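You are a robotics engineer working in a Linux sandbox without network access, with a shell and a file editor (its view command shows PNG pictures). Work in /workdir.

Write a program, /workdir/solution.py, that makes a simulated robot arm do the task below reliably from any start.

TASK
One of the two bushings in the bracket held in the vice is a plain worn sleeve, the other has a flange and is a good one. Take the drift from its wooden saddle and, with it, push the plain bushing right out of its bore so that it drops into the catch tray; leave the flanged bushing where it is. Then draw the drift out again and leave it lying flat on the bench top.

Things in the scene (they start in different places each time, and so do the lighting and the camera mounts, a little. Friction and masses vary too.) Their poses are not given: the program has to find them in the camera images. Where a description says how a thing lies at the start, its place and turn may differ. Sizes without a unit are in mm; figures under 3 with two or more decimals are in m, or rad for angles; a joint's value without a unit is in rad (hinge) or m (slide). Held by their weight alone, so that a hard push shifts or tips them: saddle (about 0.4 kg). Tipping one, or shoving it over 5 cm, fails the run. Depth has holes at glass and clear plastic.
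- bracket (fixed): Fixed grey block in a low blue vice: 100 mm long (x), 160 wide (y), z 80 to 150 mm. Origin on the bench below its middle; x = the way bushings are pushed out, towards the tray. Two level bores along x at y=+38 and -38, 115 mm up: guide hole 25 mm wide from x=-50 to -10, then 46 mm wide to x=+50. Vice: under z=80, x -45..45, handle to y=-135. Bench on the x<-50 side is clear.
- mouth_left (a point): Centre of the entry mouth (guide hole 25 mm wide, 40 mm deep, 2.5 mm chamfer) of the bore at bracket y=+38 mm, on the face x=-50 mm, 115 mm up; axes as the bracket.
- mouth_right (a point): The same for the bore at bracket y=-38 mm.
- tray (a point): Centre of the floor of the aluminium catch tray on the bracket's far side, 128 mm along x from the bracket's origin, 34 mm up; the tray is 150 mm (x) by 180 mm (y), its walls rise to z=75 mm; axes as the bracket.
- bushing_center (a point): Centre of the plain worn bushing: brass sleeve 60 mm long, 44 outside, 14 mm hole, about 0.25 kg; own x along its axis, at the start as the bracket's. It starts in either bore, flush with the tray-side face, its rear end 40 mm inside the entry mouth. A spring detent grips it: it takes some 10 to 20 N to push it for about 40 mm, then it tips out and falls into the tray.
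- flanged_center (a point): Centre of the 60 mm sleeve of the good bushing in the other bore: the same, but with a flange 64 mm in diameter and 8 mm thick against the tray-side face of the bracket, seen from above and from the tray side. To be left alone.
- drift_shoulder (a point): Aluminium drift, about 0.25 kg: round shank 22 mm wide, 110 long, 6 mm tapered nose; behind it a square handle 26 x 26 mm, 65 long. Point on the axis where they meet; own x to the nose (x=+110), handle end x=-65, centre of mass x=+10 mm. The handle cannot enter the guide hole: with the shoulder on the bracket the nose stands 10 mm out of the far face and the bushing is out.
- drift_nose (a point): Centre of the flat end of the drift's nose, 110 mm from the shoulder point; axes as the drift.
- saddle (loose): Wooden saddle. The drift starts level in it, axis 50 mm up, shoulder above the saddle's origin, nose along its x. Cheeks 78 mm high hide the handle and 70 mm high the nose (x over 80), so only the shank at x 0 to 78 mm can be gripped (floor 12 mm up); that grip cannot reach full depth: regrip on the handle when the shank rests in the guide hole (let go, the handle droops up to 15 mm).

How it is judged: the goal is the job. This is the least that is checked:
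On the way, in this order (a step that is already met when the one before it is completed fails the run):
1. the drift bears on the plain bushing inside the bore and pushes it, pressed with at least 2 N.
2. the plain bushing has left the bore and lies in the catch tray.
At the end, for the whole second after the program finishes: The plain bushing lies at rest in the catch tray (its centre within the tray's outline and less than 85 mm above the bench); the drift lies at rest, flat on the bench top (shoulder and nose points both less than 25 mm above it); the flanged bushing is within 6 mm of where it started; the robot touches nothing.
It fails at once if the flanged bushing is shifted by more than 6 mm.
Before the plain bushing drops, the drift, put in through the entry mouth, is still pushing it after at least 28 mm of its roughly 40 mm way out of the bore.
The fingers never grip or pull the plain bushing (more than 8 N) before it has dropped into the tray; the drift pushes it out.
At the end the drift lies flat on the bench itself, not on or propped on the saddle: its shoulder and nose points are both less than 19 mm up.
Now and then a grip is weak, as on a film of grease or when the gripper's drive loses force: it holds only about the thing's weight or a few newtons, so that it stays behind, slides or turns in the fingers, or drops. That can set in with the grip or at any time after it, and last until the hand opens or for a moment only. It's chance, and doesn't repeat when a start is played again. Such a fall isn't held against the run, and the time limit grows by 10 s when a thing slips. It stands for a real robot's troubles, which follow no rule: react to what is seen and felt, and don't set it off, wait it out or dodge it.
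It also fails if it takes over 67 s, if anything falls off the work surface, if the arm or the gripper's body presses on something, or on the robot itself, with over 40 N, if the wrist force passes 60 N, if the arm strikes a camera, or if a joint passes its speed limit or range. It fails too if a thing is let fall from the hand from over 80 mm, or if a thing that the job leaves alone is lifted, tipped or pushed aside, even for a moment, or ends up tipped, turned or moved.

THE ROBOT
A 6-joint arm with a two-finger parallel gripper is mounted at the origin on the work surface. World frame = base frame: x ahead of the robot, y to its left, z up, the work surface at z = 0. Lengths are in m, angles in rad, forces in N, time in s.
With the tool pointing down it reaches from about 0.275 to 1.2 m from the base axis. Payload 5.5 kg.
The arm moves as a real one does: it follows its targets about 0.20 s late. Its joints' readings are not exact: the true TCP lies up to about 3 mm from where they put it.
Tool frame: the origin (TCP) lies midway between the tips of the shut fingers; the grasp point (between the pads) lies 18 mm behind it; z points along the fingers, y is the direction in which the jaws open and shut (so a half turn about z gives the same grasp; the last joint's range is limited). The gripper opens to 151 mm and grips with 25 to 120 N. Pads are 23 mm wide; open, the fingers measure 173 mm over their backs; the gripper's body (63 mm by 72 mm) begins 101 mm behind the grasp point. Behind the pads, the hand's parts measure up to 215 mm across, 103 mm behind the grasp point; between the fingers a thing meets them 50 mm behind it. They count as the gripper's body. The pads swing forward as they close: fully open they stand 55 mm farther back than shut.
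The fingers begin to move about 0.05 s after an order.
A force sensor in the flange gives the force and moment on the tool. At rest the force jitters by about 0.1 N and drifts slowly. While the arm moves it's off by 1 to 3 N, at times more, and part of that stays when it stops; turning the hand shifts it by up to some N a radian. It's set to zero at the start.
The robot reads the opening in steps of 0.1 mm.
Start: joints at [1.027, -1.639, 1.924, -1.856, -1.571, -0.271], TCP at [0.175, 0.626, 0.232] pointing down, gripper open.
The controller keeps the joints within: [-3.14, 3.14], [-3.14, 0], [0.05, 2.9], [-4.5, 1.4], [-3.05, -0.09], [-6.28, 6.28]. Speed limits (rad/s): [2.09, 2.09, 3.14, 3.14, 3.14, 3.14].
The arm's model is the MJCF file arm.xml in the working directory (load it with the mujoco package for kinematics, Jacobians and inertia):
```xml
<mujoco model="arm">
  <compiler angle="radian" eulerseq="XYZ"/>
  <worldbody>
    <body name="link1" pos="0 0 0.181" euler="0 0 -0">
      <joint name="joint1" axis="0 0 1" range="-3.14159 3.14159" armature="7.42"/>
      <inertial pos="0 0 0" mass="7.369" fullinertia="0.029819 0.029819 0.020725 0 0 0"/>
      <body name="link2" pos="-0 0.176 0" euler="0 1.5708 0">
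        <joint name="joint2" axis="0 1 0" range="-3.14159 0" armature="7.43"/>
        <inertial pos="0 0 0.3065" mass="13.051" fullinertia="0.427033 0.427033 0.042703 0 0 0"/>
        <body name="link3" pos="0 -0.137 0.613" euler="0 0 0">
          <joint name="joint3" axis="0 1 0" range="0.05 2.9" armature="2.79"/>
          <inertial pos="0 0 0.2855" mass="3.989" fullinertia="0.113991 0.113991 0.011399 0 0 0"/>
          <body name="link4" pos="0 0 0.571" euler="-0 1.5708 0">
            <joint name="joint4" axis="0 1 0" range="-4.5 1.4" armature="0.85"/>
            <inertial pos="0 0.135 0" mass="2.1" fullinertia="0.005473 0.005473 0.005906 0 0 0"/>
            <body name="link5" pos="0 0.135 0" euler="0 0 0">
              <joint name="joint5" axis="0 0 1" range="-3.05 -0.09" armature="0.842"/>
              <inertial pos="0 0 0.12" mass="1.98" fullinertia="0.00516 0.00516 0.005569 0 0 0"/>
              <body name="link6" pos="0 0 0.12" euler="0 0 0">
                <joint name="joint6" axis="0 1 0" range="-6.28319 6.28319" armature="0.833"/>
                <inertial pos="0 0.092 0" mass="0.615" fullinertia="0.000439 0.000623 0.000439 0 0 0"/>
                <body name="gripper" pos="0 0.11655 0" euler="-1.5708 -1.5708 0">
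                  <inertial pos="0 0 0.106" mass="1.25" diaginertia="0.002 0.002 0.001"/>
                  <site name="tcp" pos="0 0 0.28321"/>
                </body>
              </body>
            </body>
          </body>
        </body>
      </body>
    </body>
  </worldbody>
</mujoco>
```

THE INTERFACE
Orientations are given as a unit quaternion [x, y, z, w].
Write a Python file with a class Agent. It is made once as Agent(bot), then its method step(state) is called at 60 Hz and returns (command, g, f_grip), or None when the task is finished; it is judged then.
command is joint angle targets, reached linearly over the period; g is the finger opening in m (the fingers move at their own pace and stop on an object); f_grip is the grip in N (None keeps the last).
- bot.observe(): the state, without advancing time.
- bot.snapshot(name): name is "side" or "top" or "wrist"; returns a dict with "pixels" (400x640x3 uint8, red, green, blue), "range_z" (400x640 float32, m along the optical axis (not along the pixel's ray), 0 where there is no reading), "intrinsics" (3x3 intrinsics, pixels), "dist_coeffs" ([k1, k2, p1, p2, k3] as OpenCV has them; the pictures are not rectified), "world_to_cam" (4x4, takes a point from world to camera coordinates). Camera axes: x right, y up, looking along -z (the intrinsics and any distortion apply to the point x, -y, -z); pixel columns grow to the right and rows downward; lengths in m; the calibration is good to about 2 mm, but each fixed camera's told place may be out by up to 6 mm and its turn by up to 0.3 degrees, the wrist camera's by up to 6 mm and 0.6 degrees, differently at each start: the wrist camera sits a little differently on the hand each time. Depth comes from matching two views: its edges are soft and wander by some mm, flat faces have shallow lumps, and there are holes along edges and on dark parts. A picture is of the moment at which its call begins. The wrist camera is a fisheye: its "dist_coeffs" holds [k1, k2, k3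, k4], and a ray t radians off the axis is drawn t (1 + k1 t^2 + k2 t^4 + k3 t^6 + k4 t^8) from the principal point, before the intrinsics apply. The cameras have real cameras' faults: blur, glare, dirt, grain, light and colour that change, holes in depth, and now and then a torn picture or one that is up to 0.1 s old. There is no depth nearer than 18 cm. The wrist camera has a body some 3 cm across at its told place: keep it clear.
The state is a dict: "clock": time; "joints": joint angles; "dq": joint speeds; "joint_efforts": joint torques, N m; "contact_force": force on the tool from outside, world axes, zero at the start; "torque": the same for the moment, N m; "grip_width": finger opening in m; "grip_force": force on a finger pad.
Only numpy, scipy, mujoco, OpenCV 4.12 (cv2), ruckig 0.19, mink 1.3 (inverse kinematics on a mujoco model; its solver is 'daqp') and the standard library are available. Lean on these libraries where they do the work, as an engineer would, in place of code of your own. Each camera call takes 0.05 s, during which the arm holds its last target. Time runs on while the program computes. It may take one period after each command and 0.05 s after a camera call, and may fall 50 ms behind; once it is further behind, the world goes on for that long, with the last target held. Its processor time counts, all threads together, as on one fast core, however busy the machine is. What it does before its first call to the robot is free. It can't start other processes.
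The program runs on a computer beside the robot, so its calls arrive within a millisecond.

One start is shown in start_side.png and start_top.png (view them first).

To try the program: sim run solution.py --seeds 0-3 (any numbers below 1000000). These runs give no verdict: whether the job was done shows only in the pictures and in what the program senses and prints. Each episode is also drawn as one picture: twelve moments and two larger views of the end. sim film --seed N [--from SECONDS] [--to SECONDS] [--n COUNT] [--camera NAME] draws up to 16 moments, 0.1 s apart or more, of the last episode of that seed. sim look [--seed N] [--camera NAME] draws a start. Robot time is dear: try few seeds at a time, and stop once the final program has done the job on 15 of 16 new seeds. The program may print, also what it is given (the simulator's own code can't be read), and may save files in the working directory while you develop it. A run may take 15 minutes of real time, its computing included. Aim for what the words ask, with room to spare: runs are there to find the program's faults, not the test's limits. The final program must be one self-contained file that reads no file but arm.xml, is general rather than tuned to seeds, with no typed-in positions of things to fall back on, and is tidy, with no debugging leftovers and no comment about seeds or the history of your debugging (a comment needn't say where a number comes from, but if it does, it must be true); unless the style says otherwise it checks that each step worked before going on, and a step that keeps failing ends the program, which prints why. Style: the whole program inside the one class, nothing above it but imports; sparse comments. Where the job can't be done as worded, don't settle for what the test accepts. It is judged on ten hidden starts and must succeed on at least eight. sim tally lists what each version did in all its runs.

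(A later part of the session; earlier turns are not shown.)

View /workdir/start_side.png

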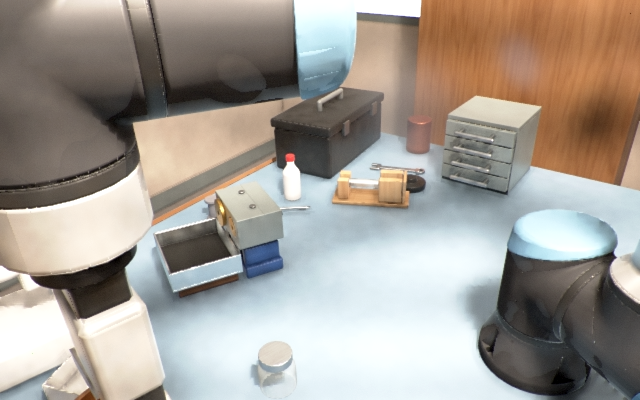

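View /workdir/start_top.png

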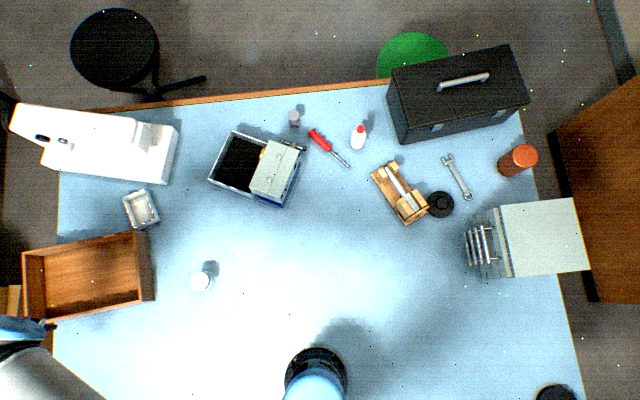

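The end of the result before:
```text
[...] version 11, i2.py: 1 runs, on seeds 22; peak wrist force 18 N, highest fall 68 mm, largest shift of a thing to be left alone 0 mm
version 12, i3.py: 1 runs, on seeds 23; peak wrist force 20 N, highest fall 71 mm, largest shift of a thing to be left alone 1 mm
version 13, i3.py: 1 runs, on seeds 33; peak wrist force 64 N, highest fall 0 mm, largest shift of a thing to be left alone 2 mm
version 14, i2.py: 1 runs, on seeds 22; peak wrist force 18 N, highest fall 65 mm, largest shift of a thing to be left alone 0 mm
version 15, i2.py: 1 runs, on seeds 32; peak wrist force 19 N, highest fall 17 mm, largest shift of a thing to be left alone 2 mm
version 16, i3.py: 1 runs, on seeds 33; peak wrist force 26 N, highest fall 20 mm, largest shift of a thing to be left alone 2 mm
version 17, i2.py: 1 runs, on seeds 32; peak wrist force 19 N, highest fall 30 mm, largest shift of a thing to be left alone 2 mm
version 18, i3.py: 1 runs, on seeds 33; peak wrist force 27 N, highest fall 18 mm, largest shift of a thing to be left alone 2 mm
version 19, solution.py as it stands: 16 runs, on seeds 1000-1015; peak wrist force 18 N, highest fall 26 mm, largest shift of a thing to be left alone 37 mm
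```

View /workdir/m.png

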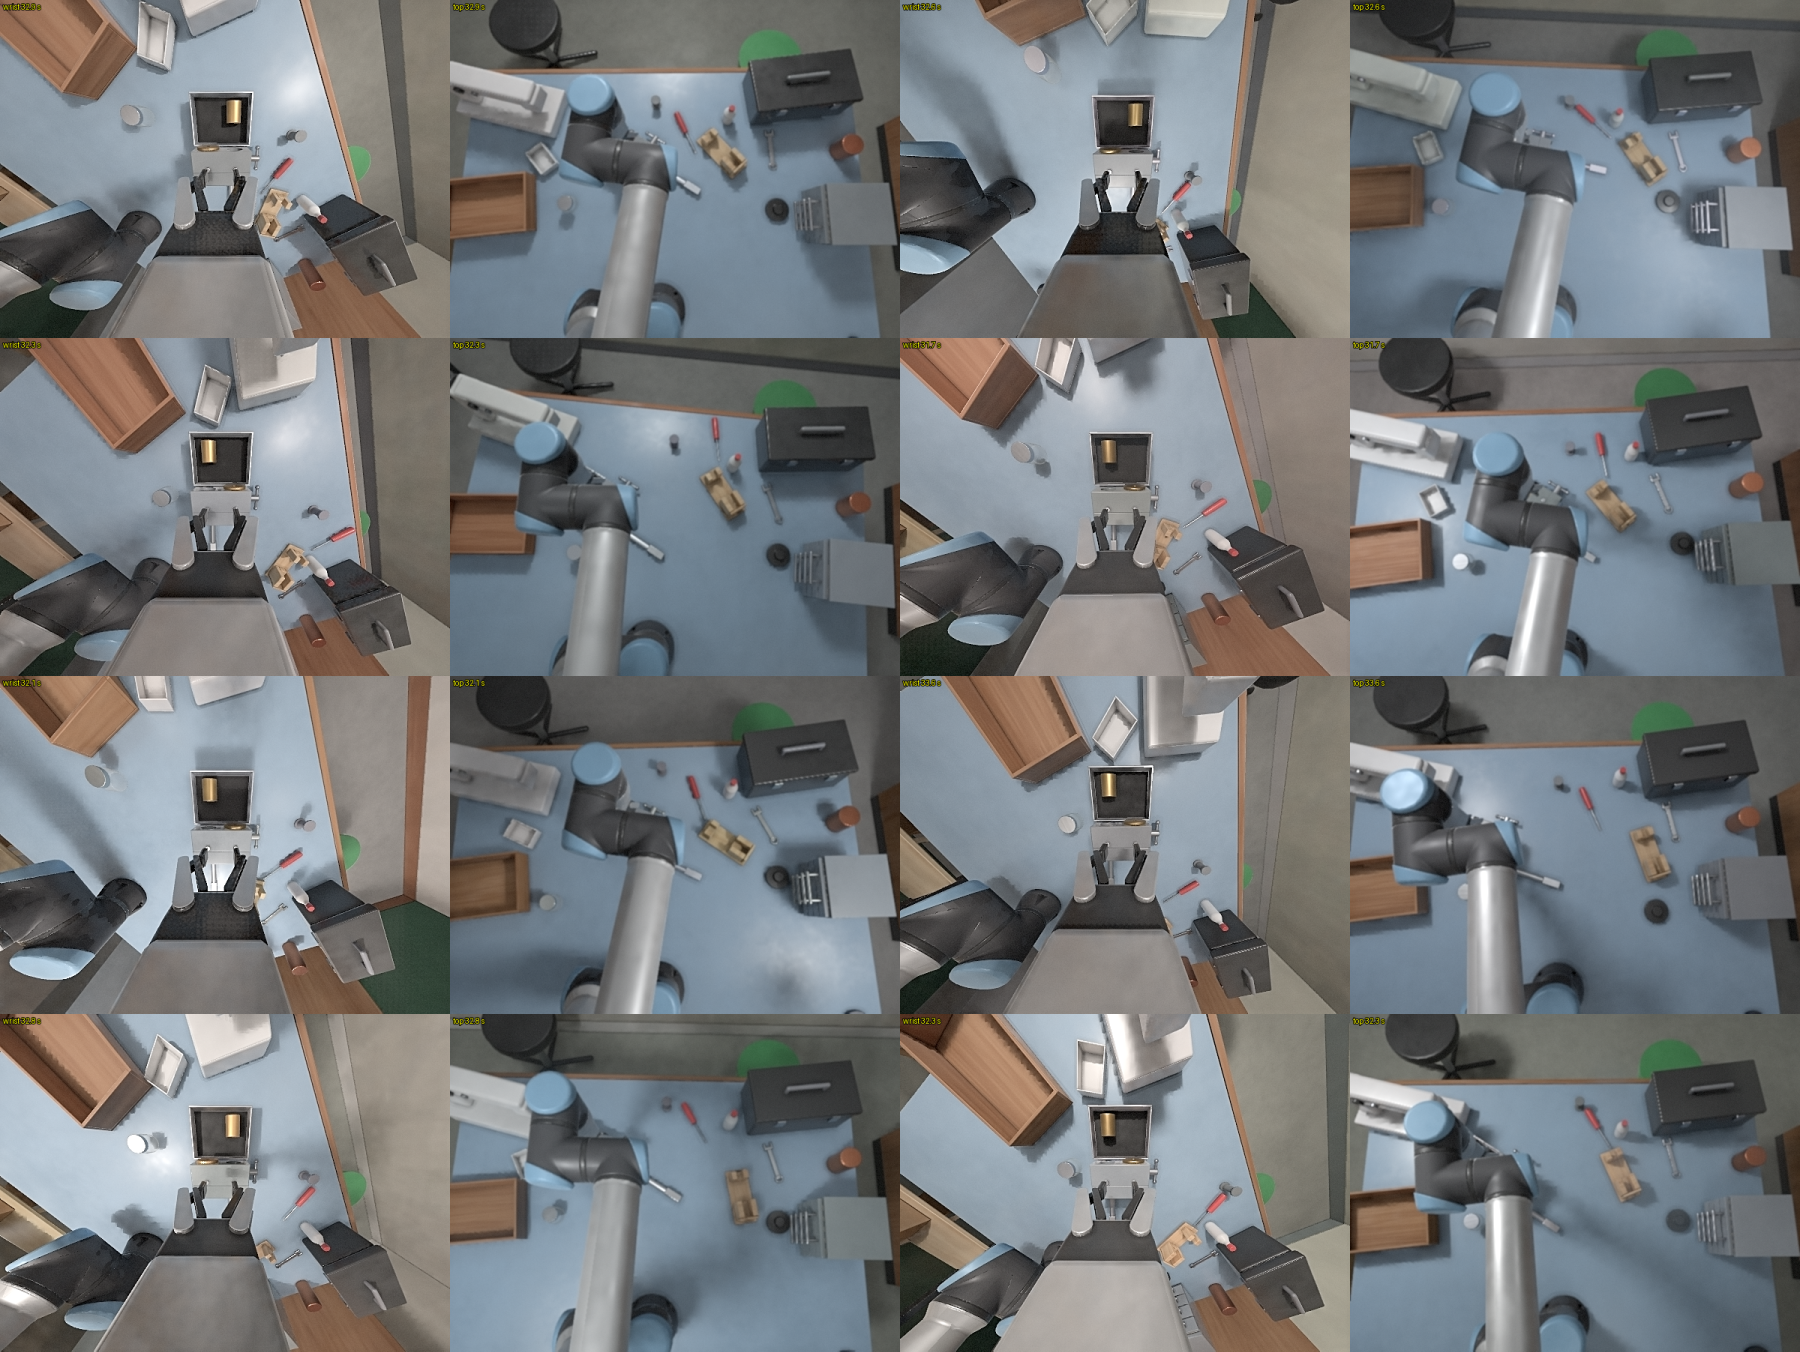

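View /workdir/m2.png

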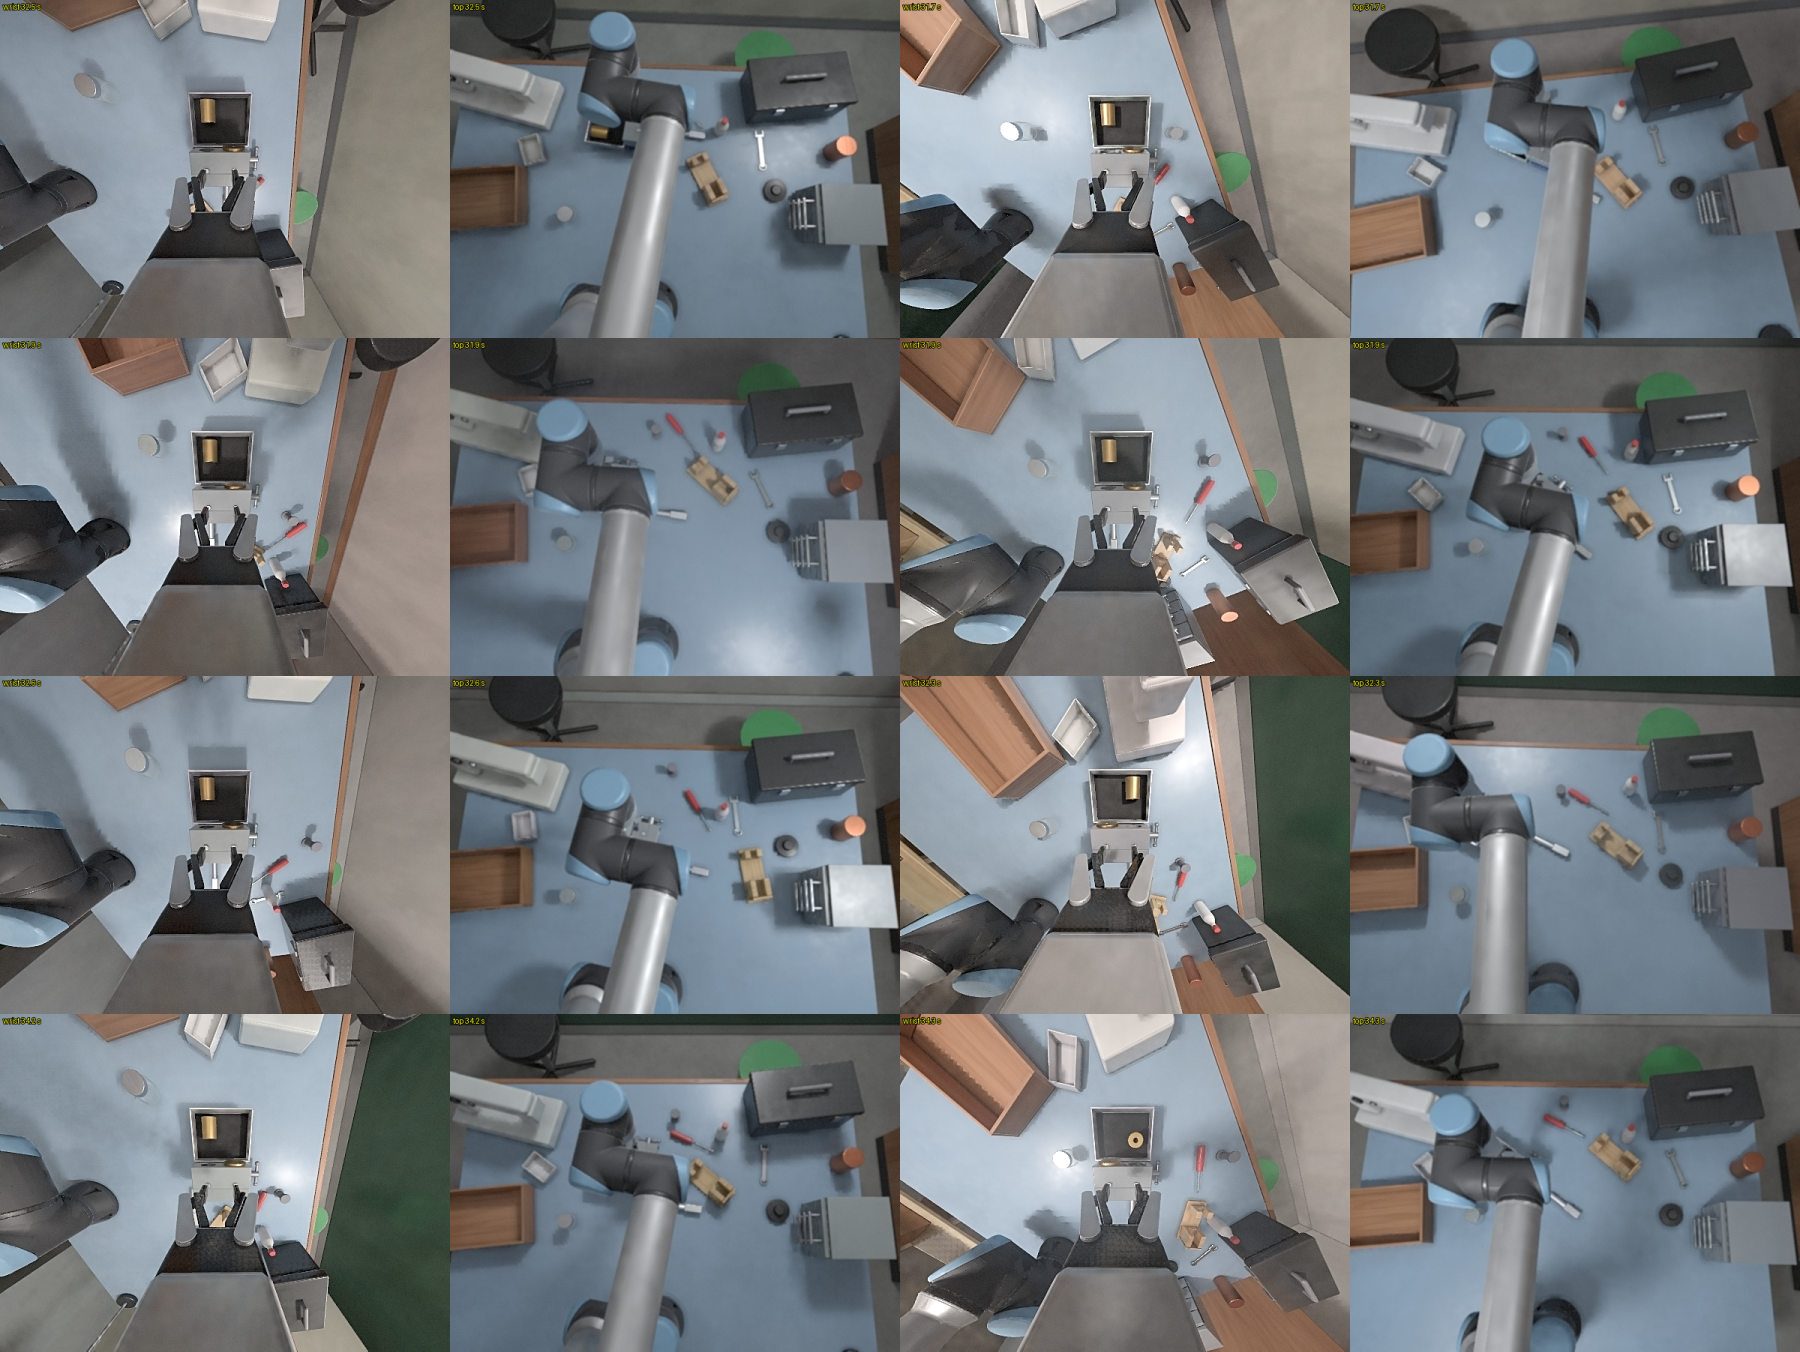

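```bash
cd /workdir; for s in $(seq 1000 1015); do sim film --seed $s --from 0 --to 31.5 --n 2 --camera top; done; python -c "
import cv2,glob;print(cv2.imread(glob.glob('pics/part_*_1000.png')[0]).shape)"
```

```text
picture: /workdir/pics/part_2_1000.png
picture: /workdir/pics/part_3_1001.png
picture: /workdir/pics/part_4_1002.png
picture: /workdir/pics/part_5_1003.png
picture: /workdir/pics/part_6_1004.png
picture: /workdir/pics/part_7_1005.png
picture: /workdir/pics/part_8_1006.png
picture: /workdir/pics/part_9_1007.png
picture: /workdir/pics/part_10_1008.png
picture: /workdir/pics/part_11_1009.png
picture: /workdir/pics/part_12_1010.png
picture: /workdir/pics/part_13_1011.png
picture: /workdir/pics/part_14_1012.png
picture: /workdir/pics/part_15_1013.png
picture: /workdir/pics/part_16_1014.png
picture: /workdir/pics/part_17_1015.png
(450, 1200, 3)
```

```bash
cd /workdir; python -c "
import cv2,glob,numpy as np
o=[]
for s in range(1000,1016):
    I=cv2.imread(glob.glob(f'pics/part_*_{s}.png')[0]);a,b=I[:,:600],I[:,600:]
    d=np.dstack([cv2.cvtColor(x,6) for x in (a,a,b)])[60:330,150:600].copy();cv2.putText(d,str(s),(5,20),0,.6,(0,255,0),2);o.append(d)
cv2.imwrite('m.png',np.vstack([np.hstack(o[i:i+4]) for i in range(0,16,4)]))"
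```

View /workdir/m.png

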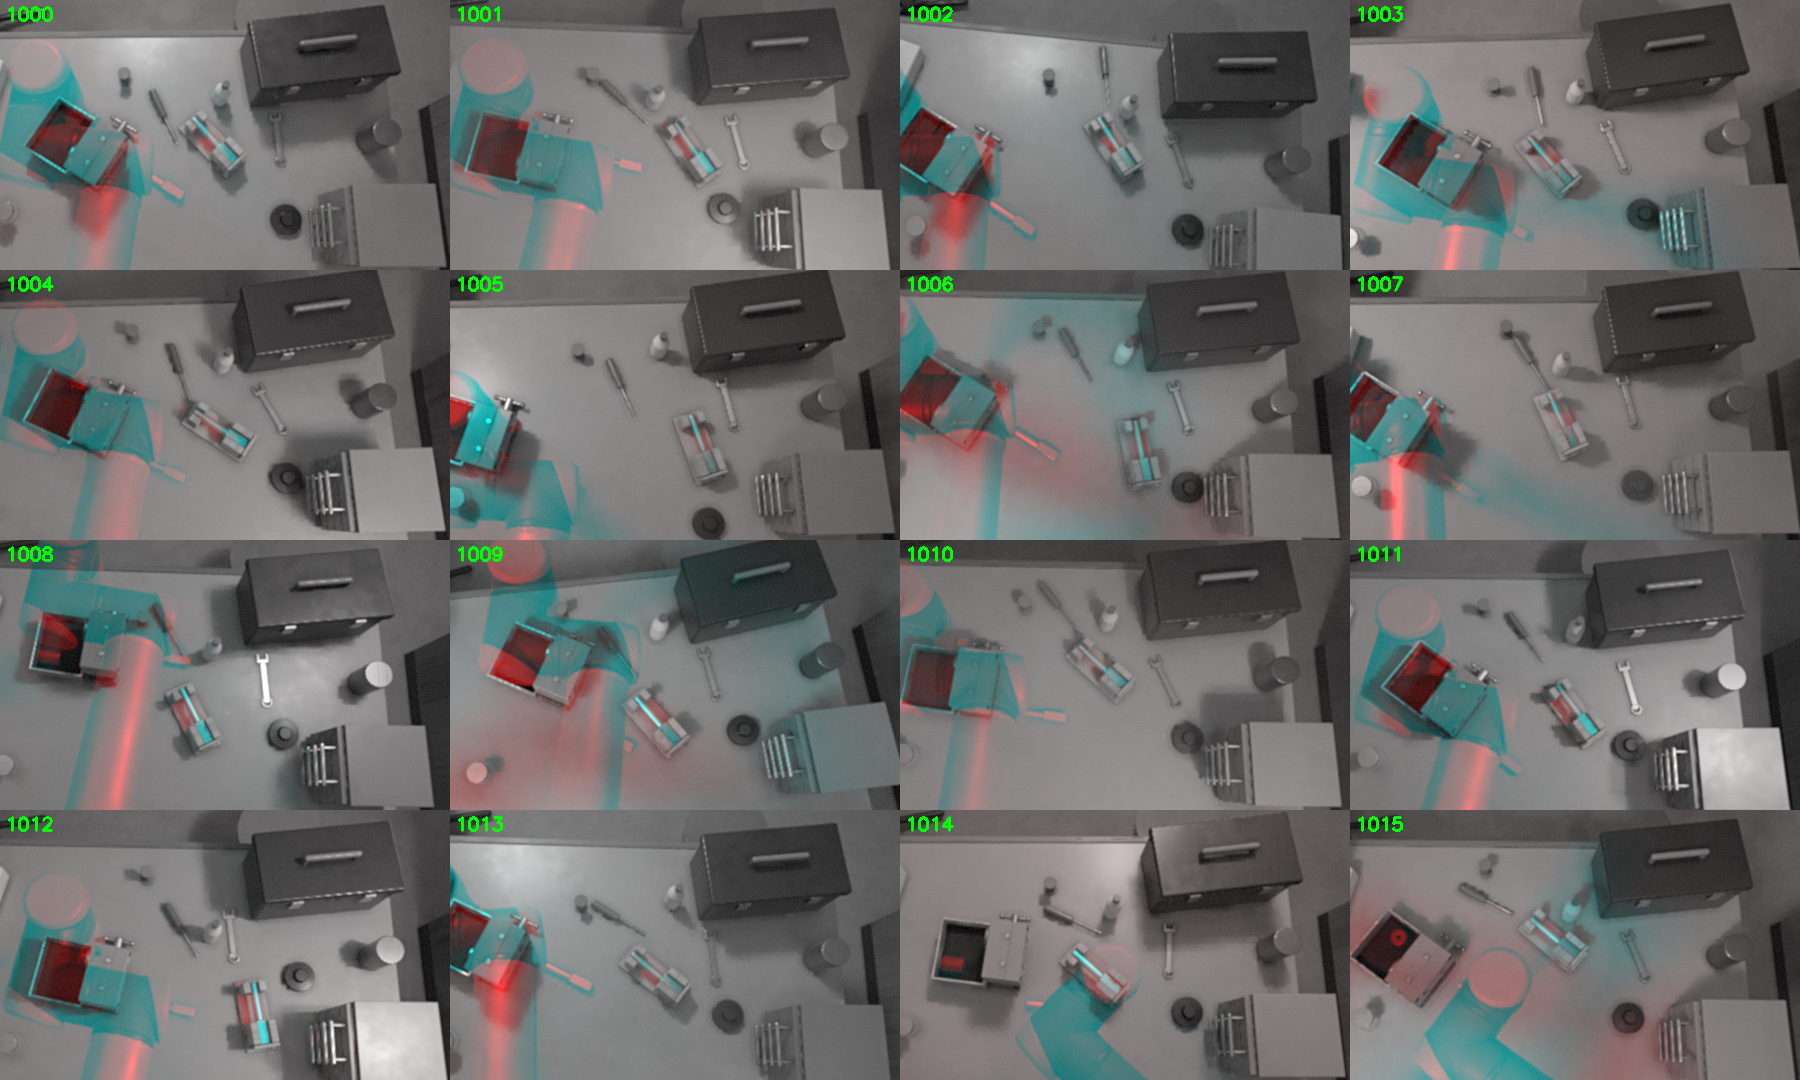

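```bash
cd /workdir; mkdir -p t s; for s in $(seq 1000 1015); do cp $(sim film --seed $s --from 0 --to 5.6 --n 2 --camera top | cut -d' ' -f2) t/$s.png;  cp $(sim film --seed $s --from 2.2 --to 31.6 --n 2 --camera side | cut -d' ' -f2) s/$s.png; done; python -c "
import cv2,glob,numpy as np
for f,n,sl in(('t','m.png',np.s_[40:360,0:450]),('s','m2.png',np.s_[100:450,20:470])):
  o=[]
  for s in range(1000,1016):
    I=cv2.imread(f'{f}/{s}.png');a,b=I[:,:600],I[:,600:]
    d=np.dstack([cv2.cvtColor(x,6) for x in (a,a,b)])[sl].copy();cv2.putText(d,str(s),(5,20),0,.6,(0,255,0),2);o.append(d)
  cv2.imwrite(n,np.vstack([np.hstack(o[i:i+4]) for i in range(0,16,4)]))"
```

View /workdir/m.png

View /workdir/m2.png

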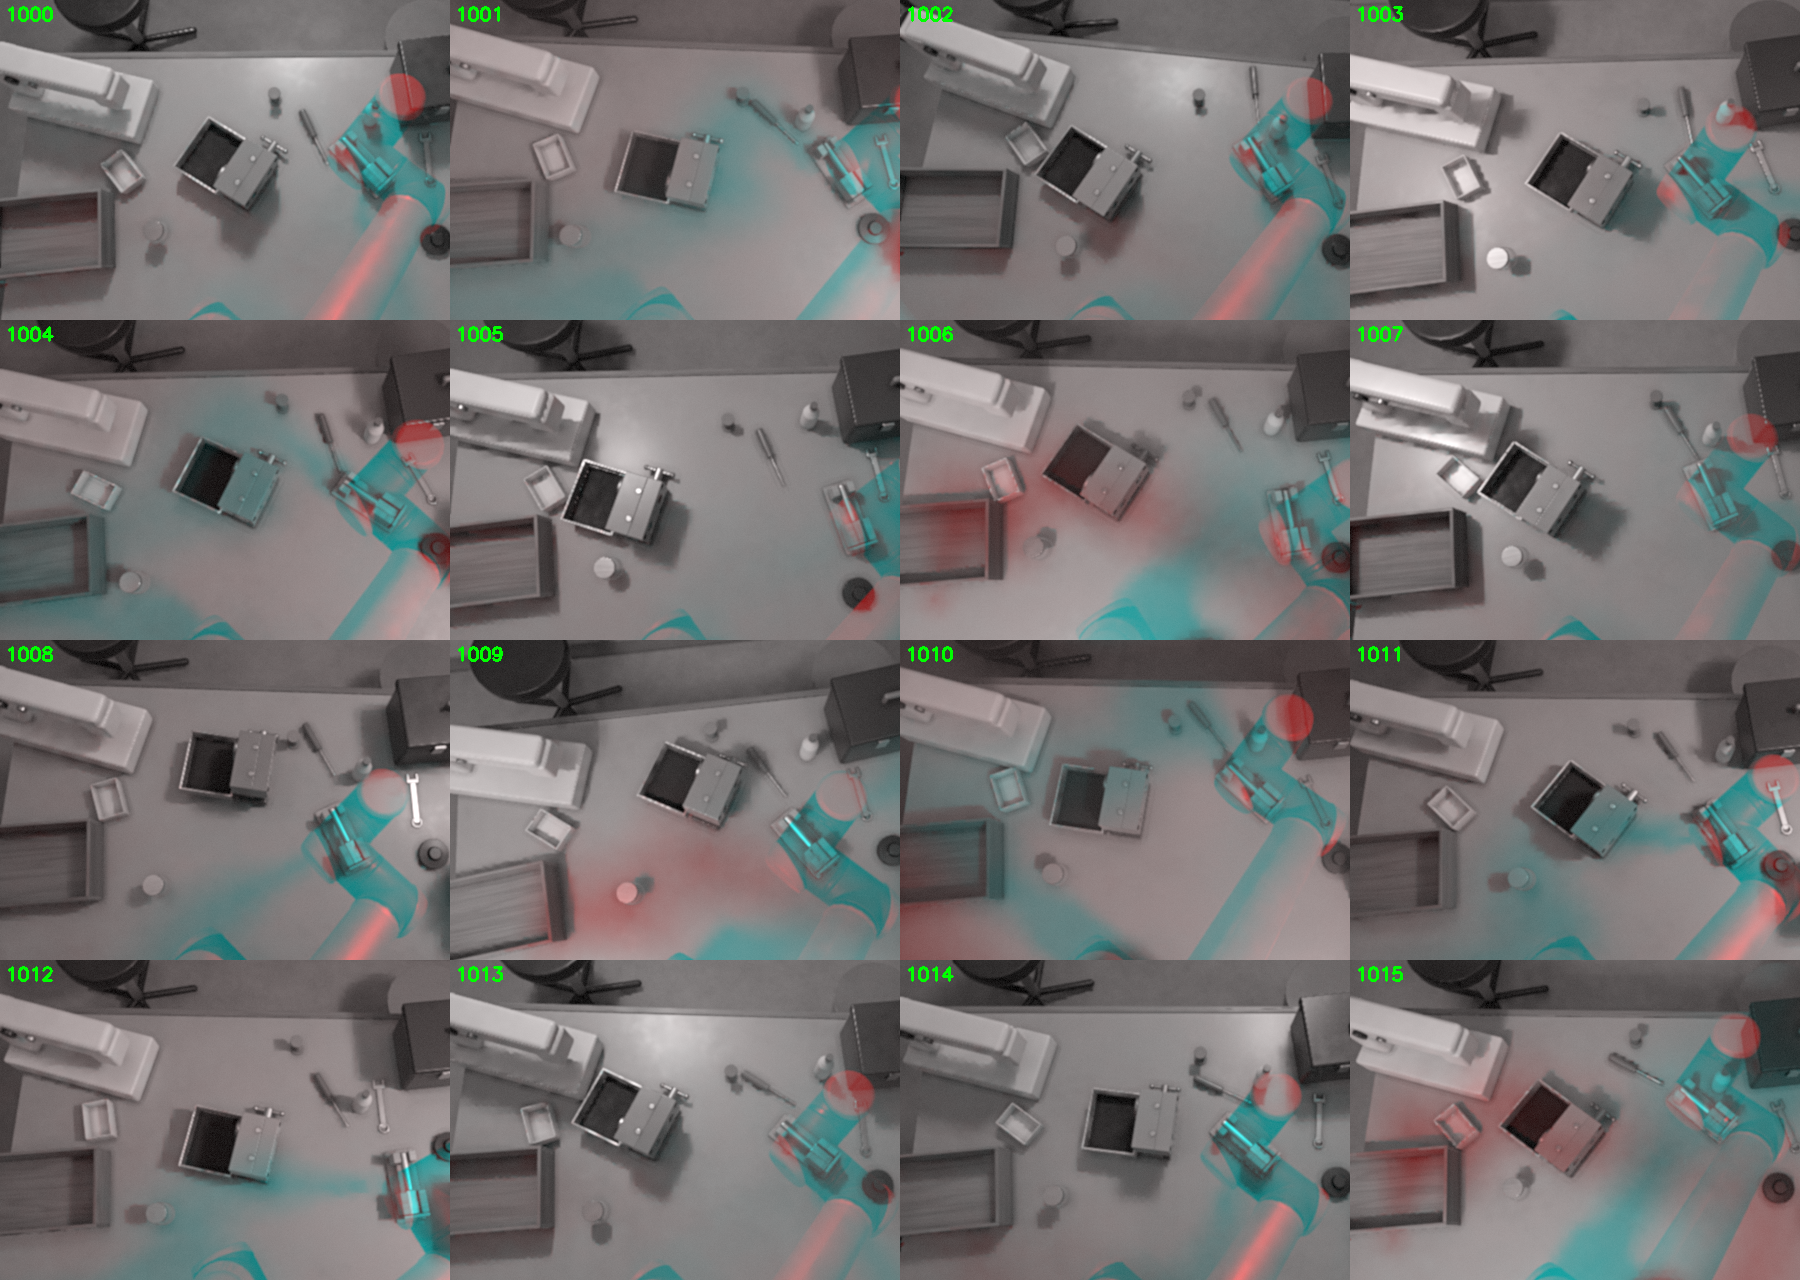

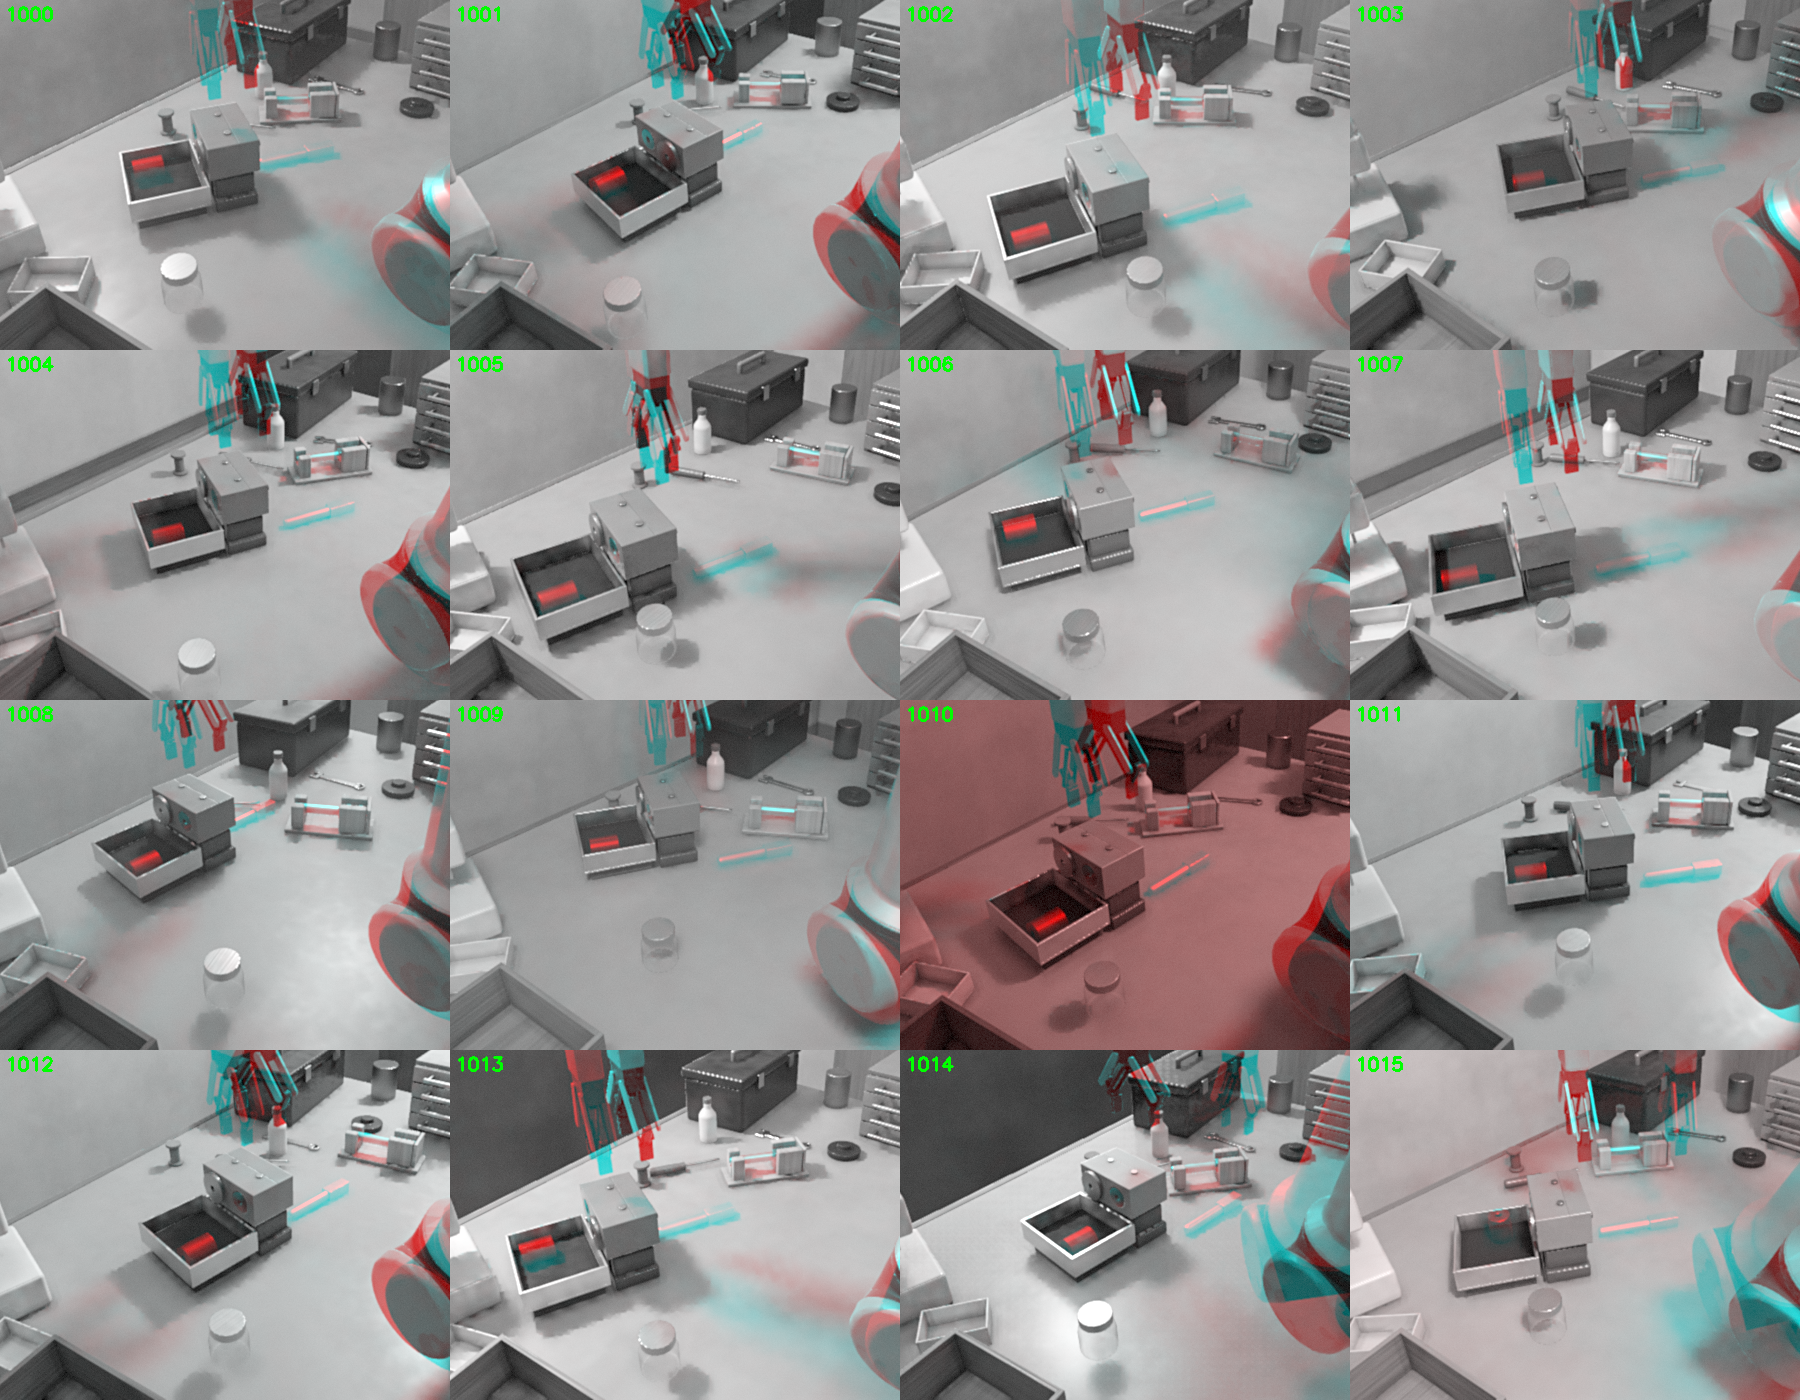

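```bash
cd /workdir; for s in $(seq 1000 1015); do cp $(sim film --seed $s --from 6.7 --to 8.2 --n 16 --camera wrist | cut -d' ' -f2) t/$s.png; done; python -c "
import cv2,glob,numpy as np
o=[]
for s in range(1000,1016):
    I=cv2.imread(f't/{s}.png');r=np.hstack([I[225*(k//4)+60:225*(k//4)+160,300*(k%4)+110:300*(k%4)+190] for k in range(16)]);r=cv2.resize(r,None,fx=1.4,fy=1.4);cv2.putText(r,str(s),(5,20),0,.6,(0,255,0),2);o.append(r)
cv2.imwrite('m.png',np.vstack(o[:8]));cv2.imwrite('m2.png',np.vstack(o[8:]))"
```

View /workdir/m.png

View /workdir/m2.png

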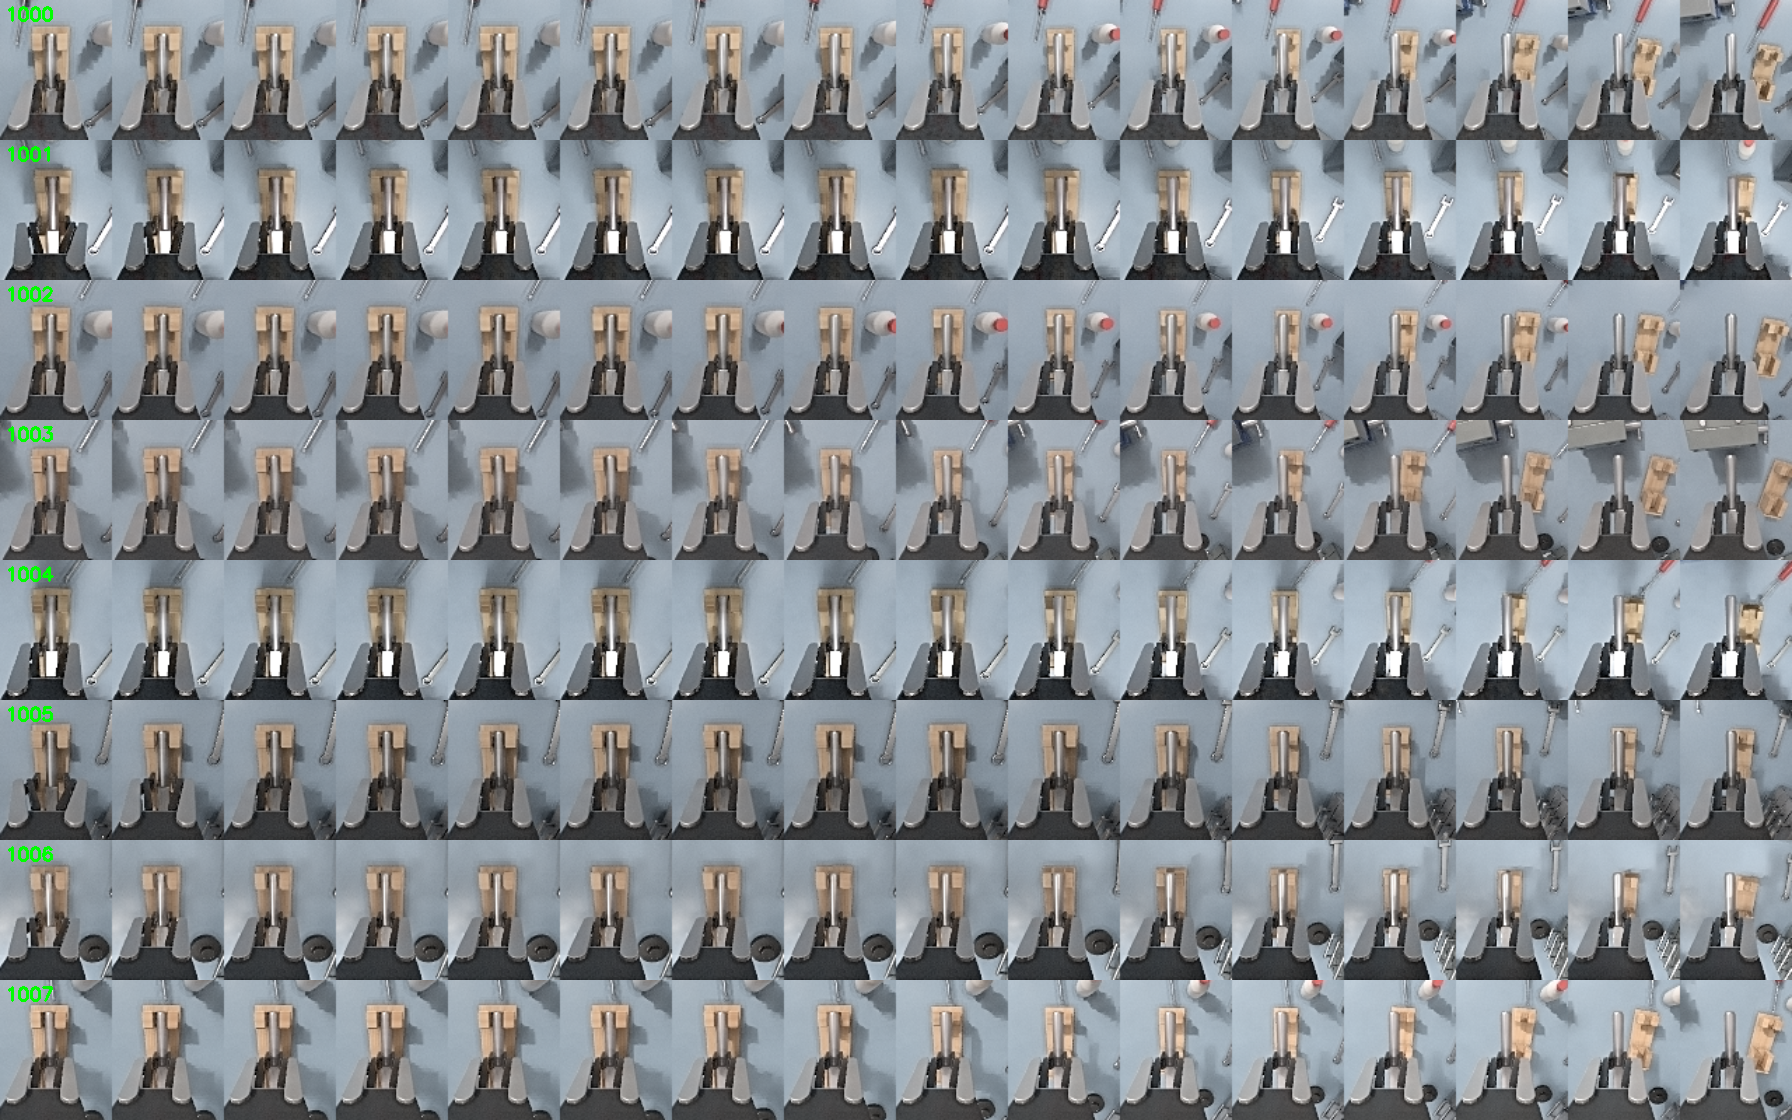

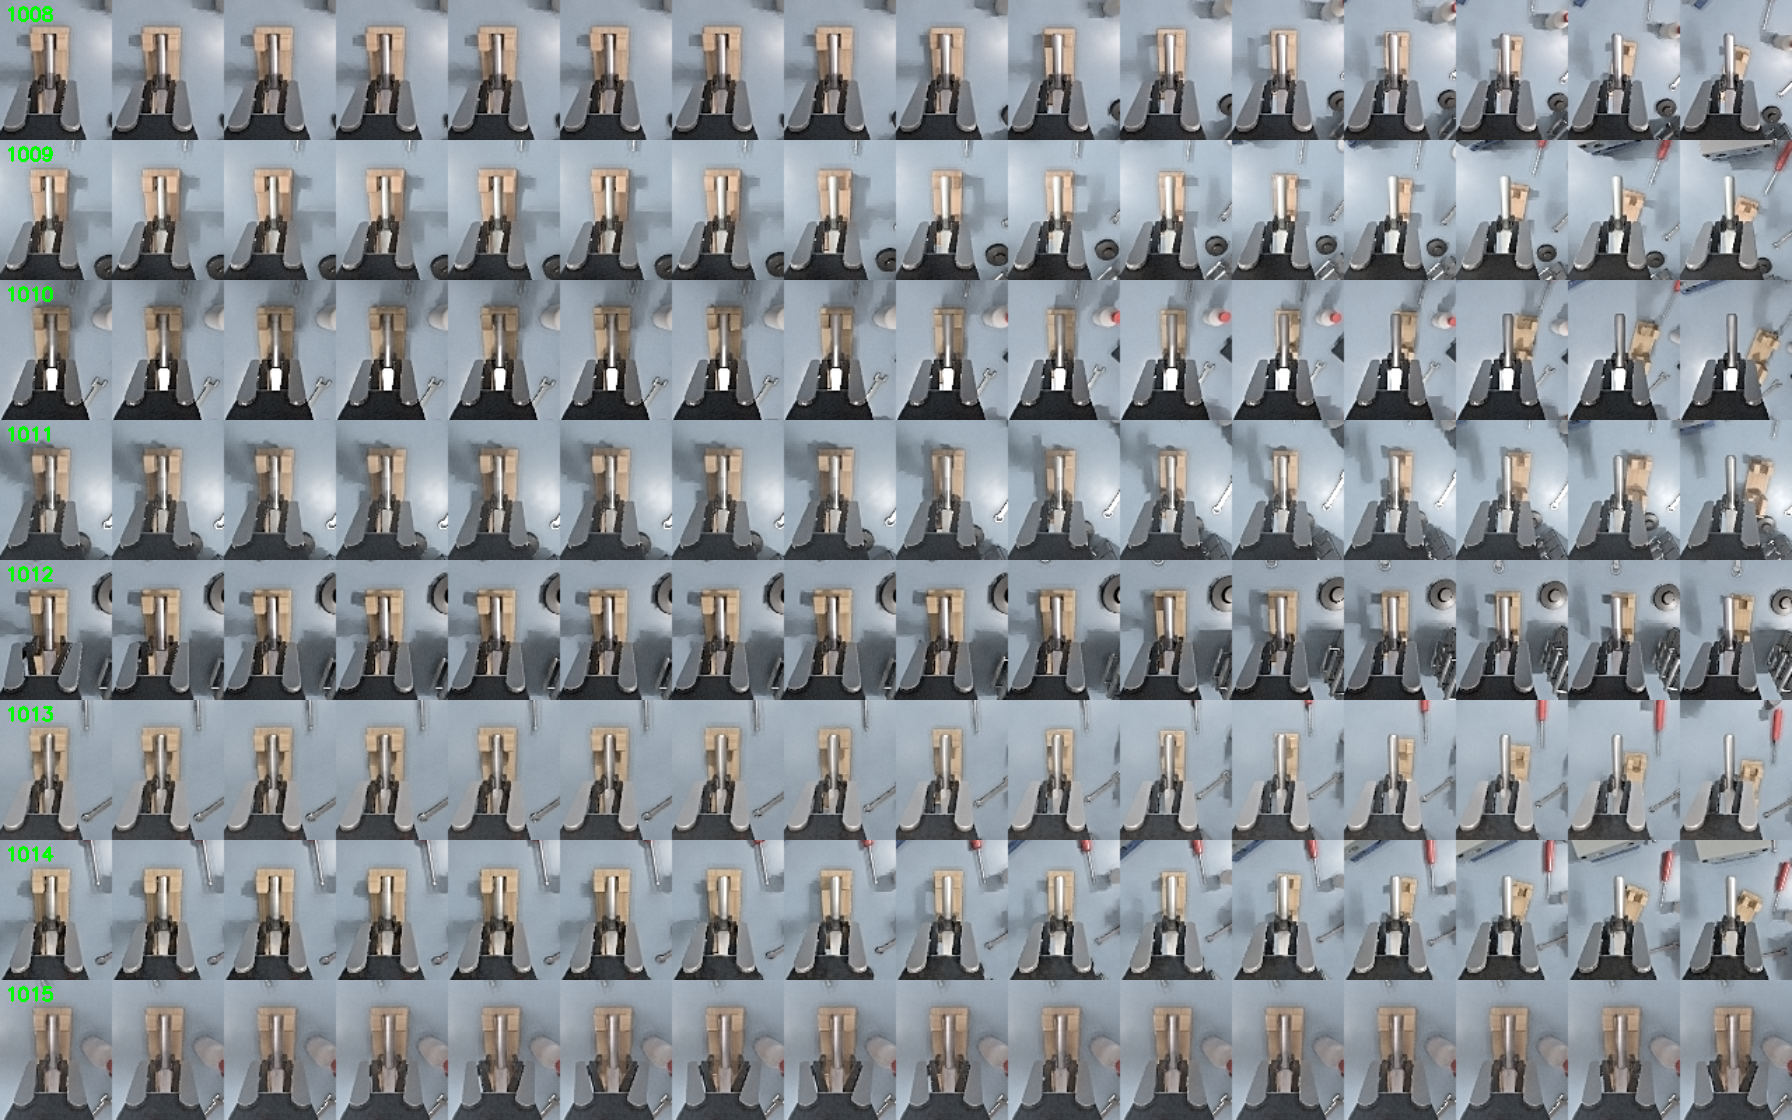

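```bash
cd /workdir; cp $(sim film --seed 1015 --from 8.7 --to 10.2 --n 16 --camera wrist | cut -d' ' -f2) m.png;  cp $(sim film --seed 1014 --from 23.5 --to 31 --n 16 --camera side | cut -d' ' -f2) m2.png
```

View /workdir/m.png

View /workdir/m2.png

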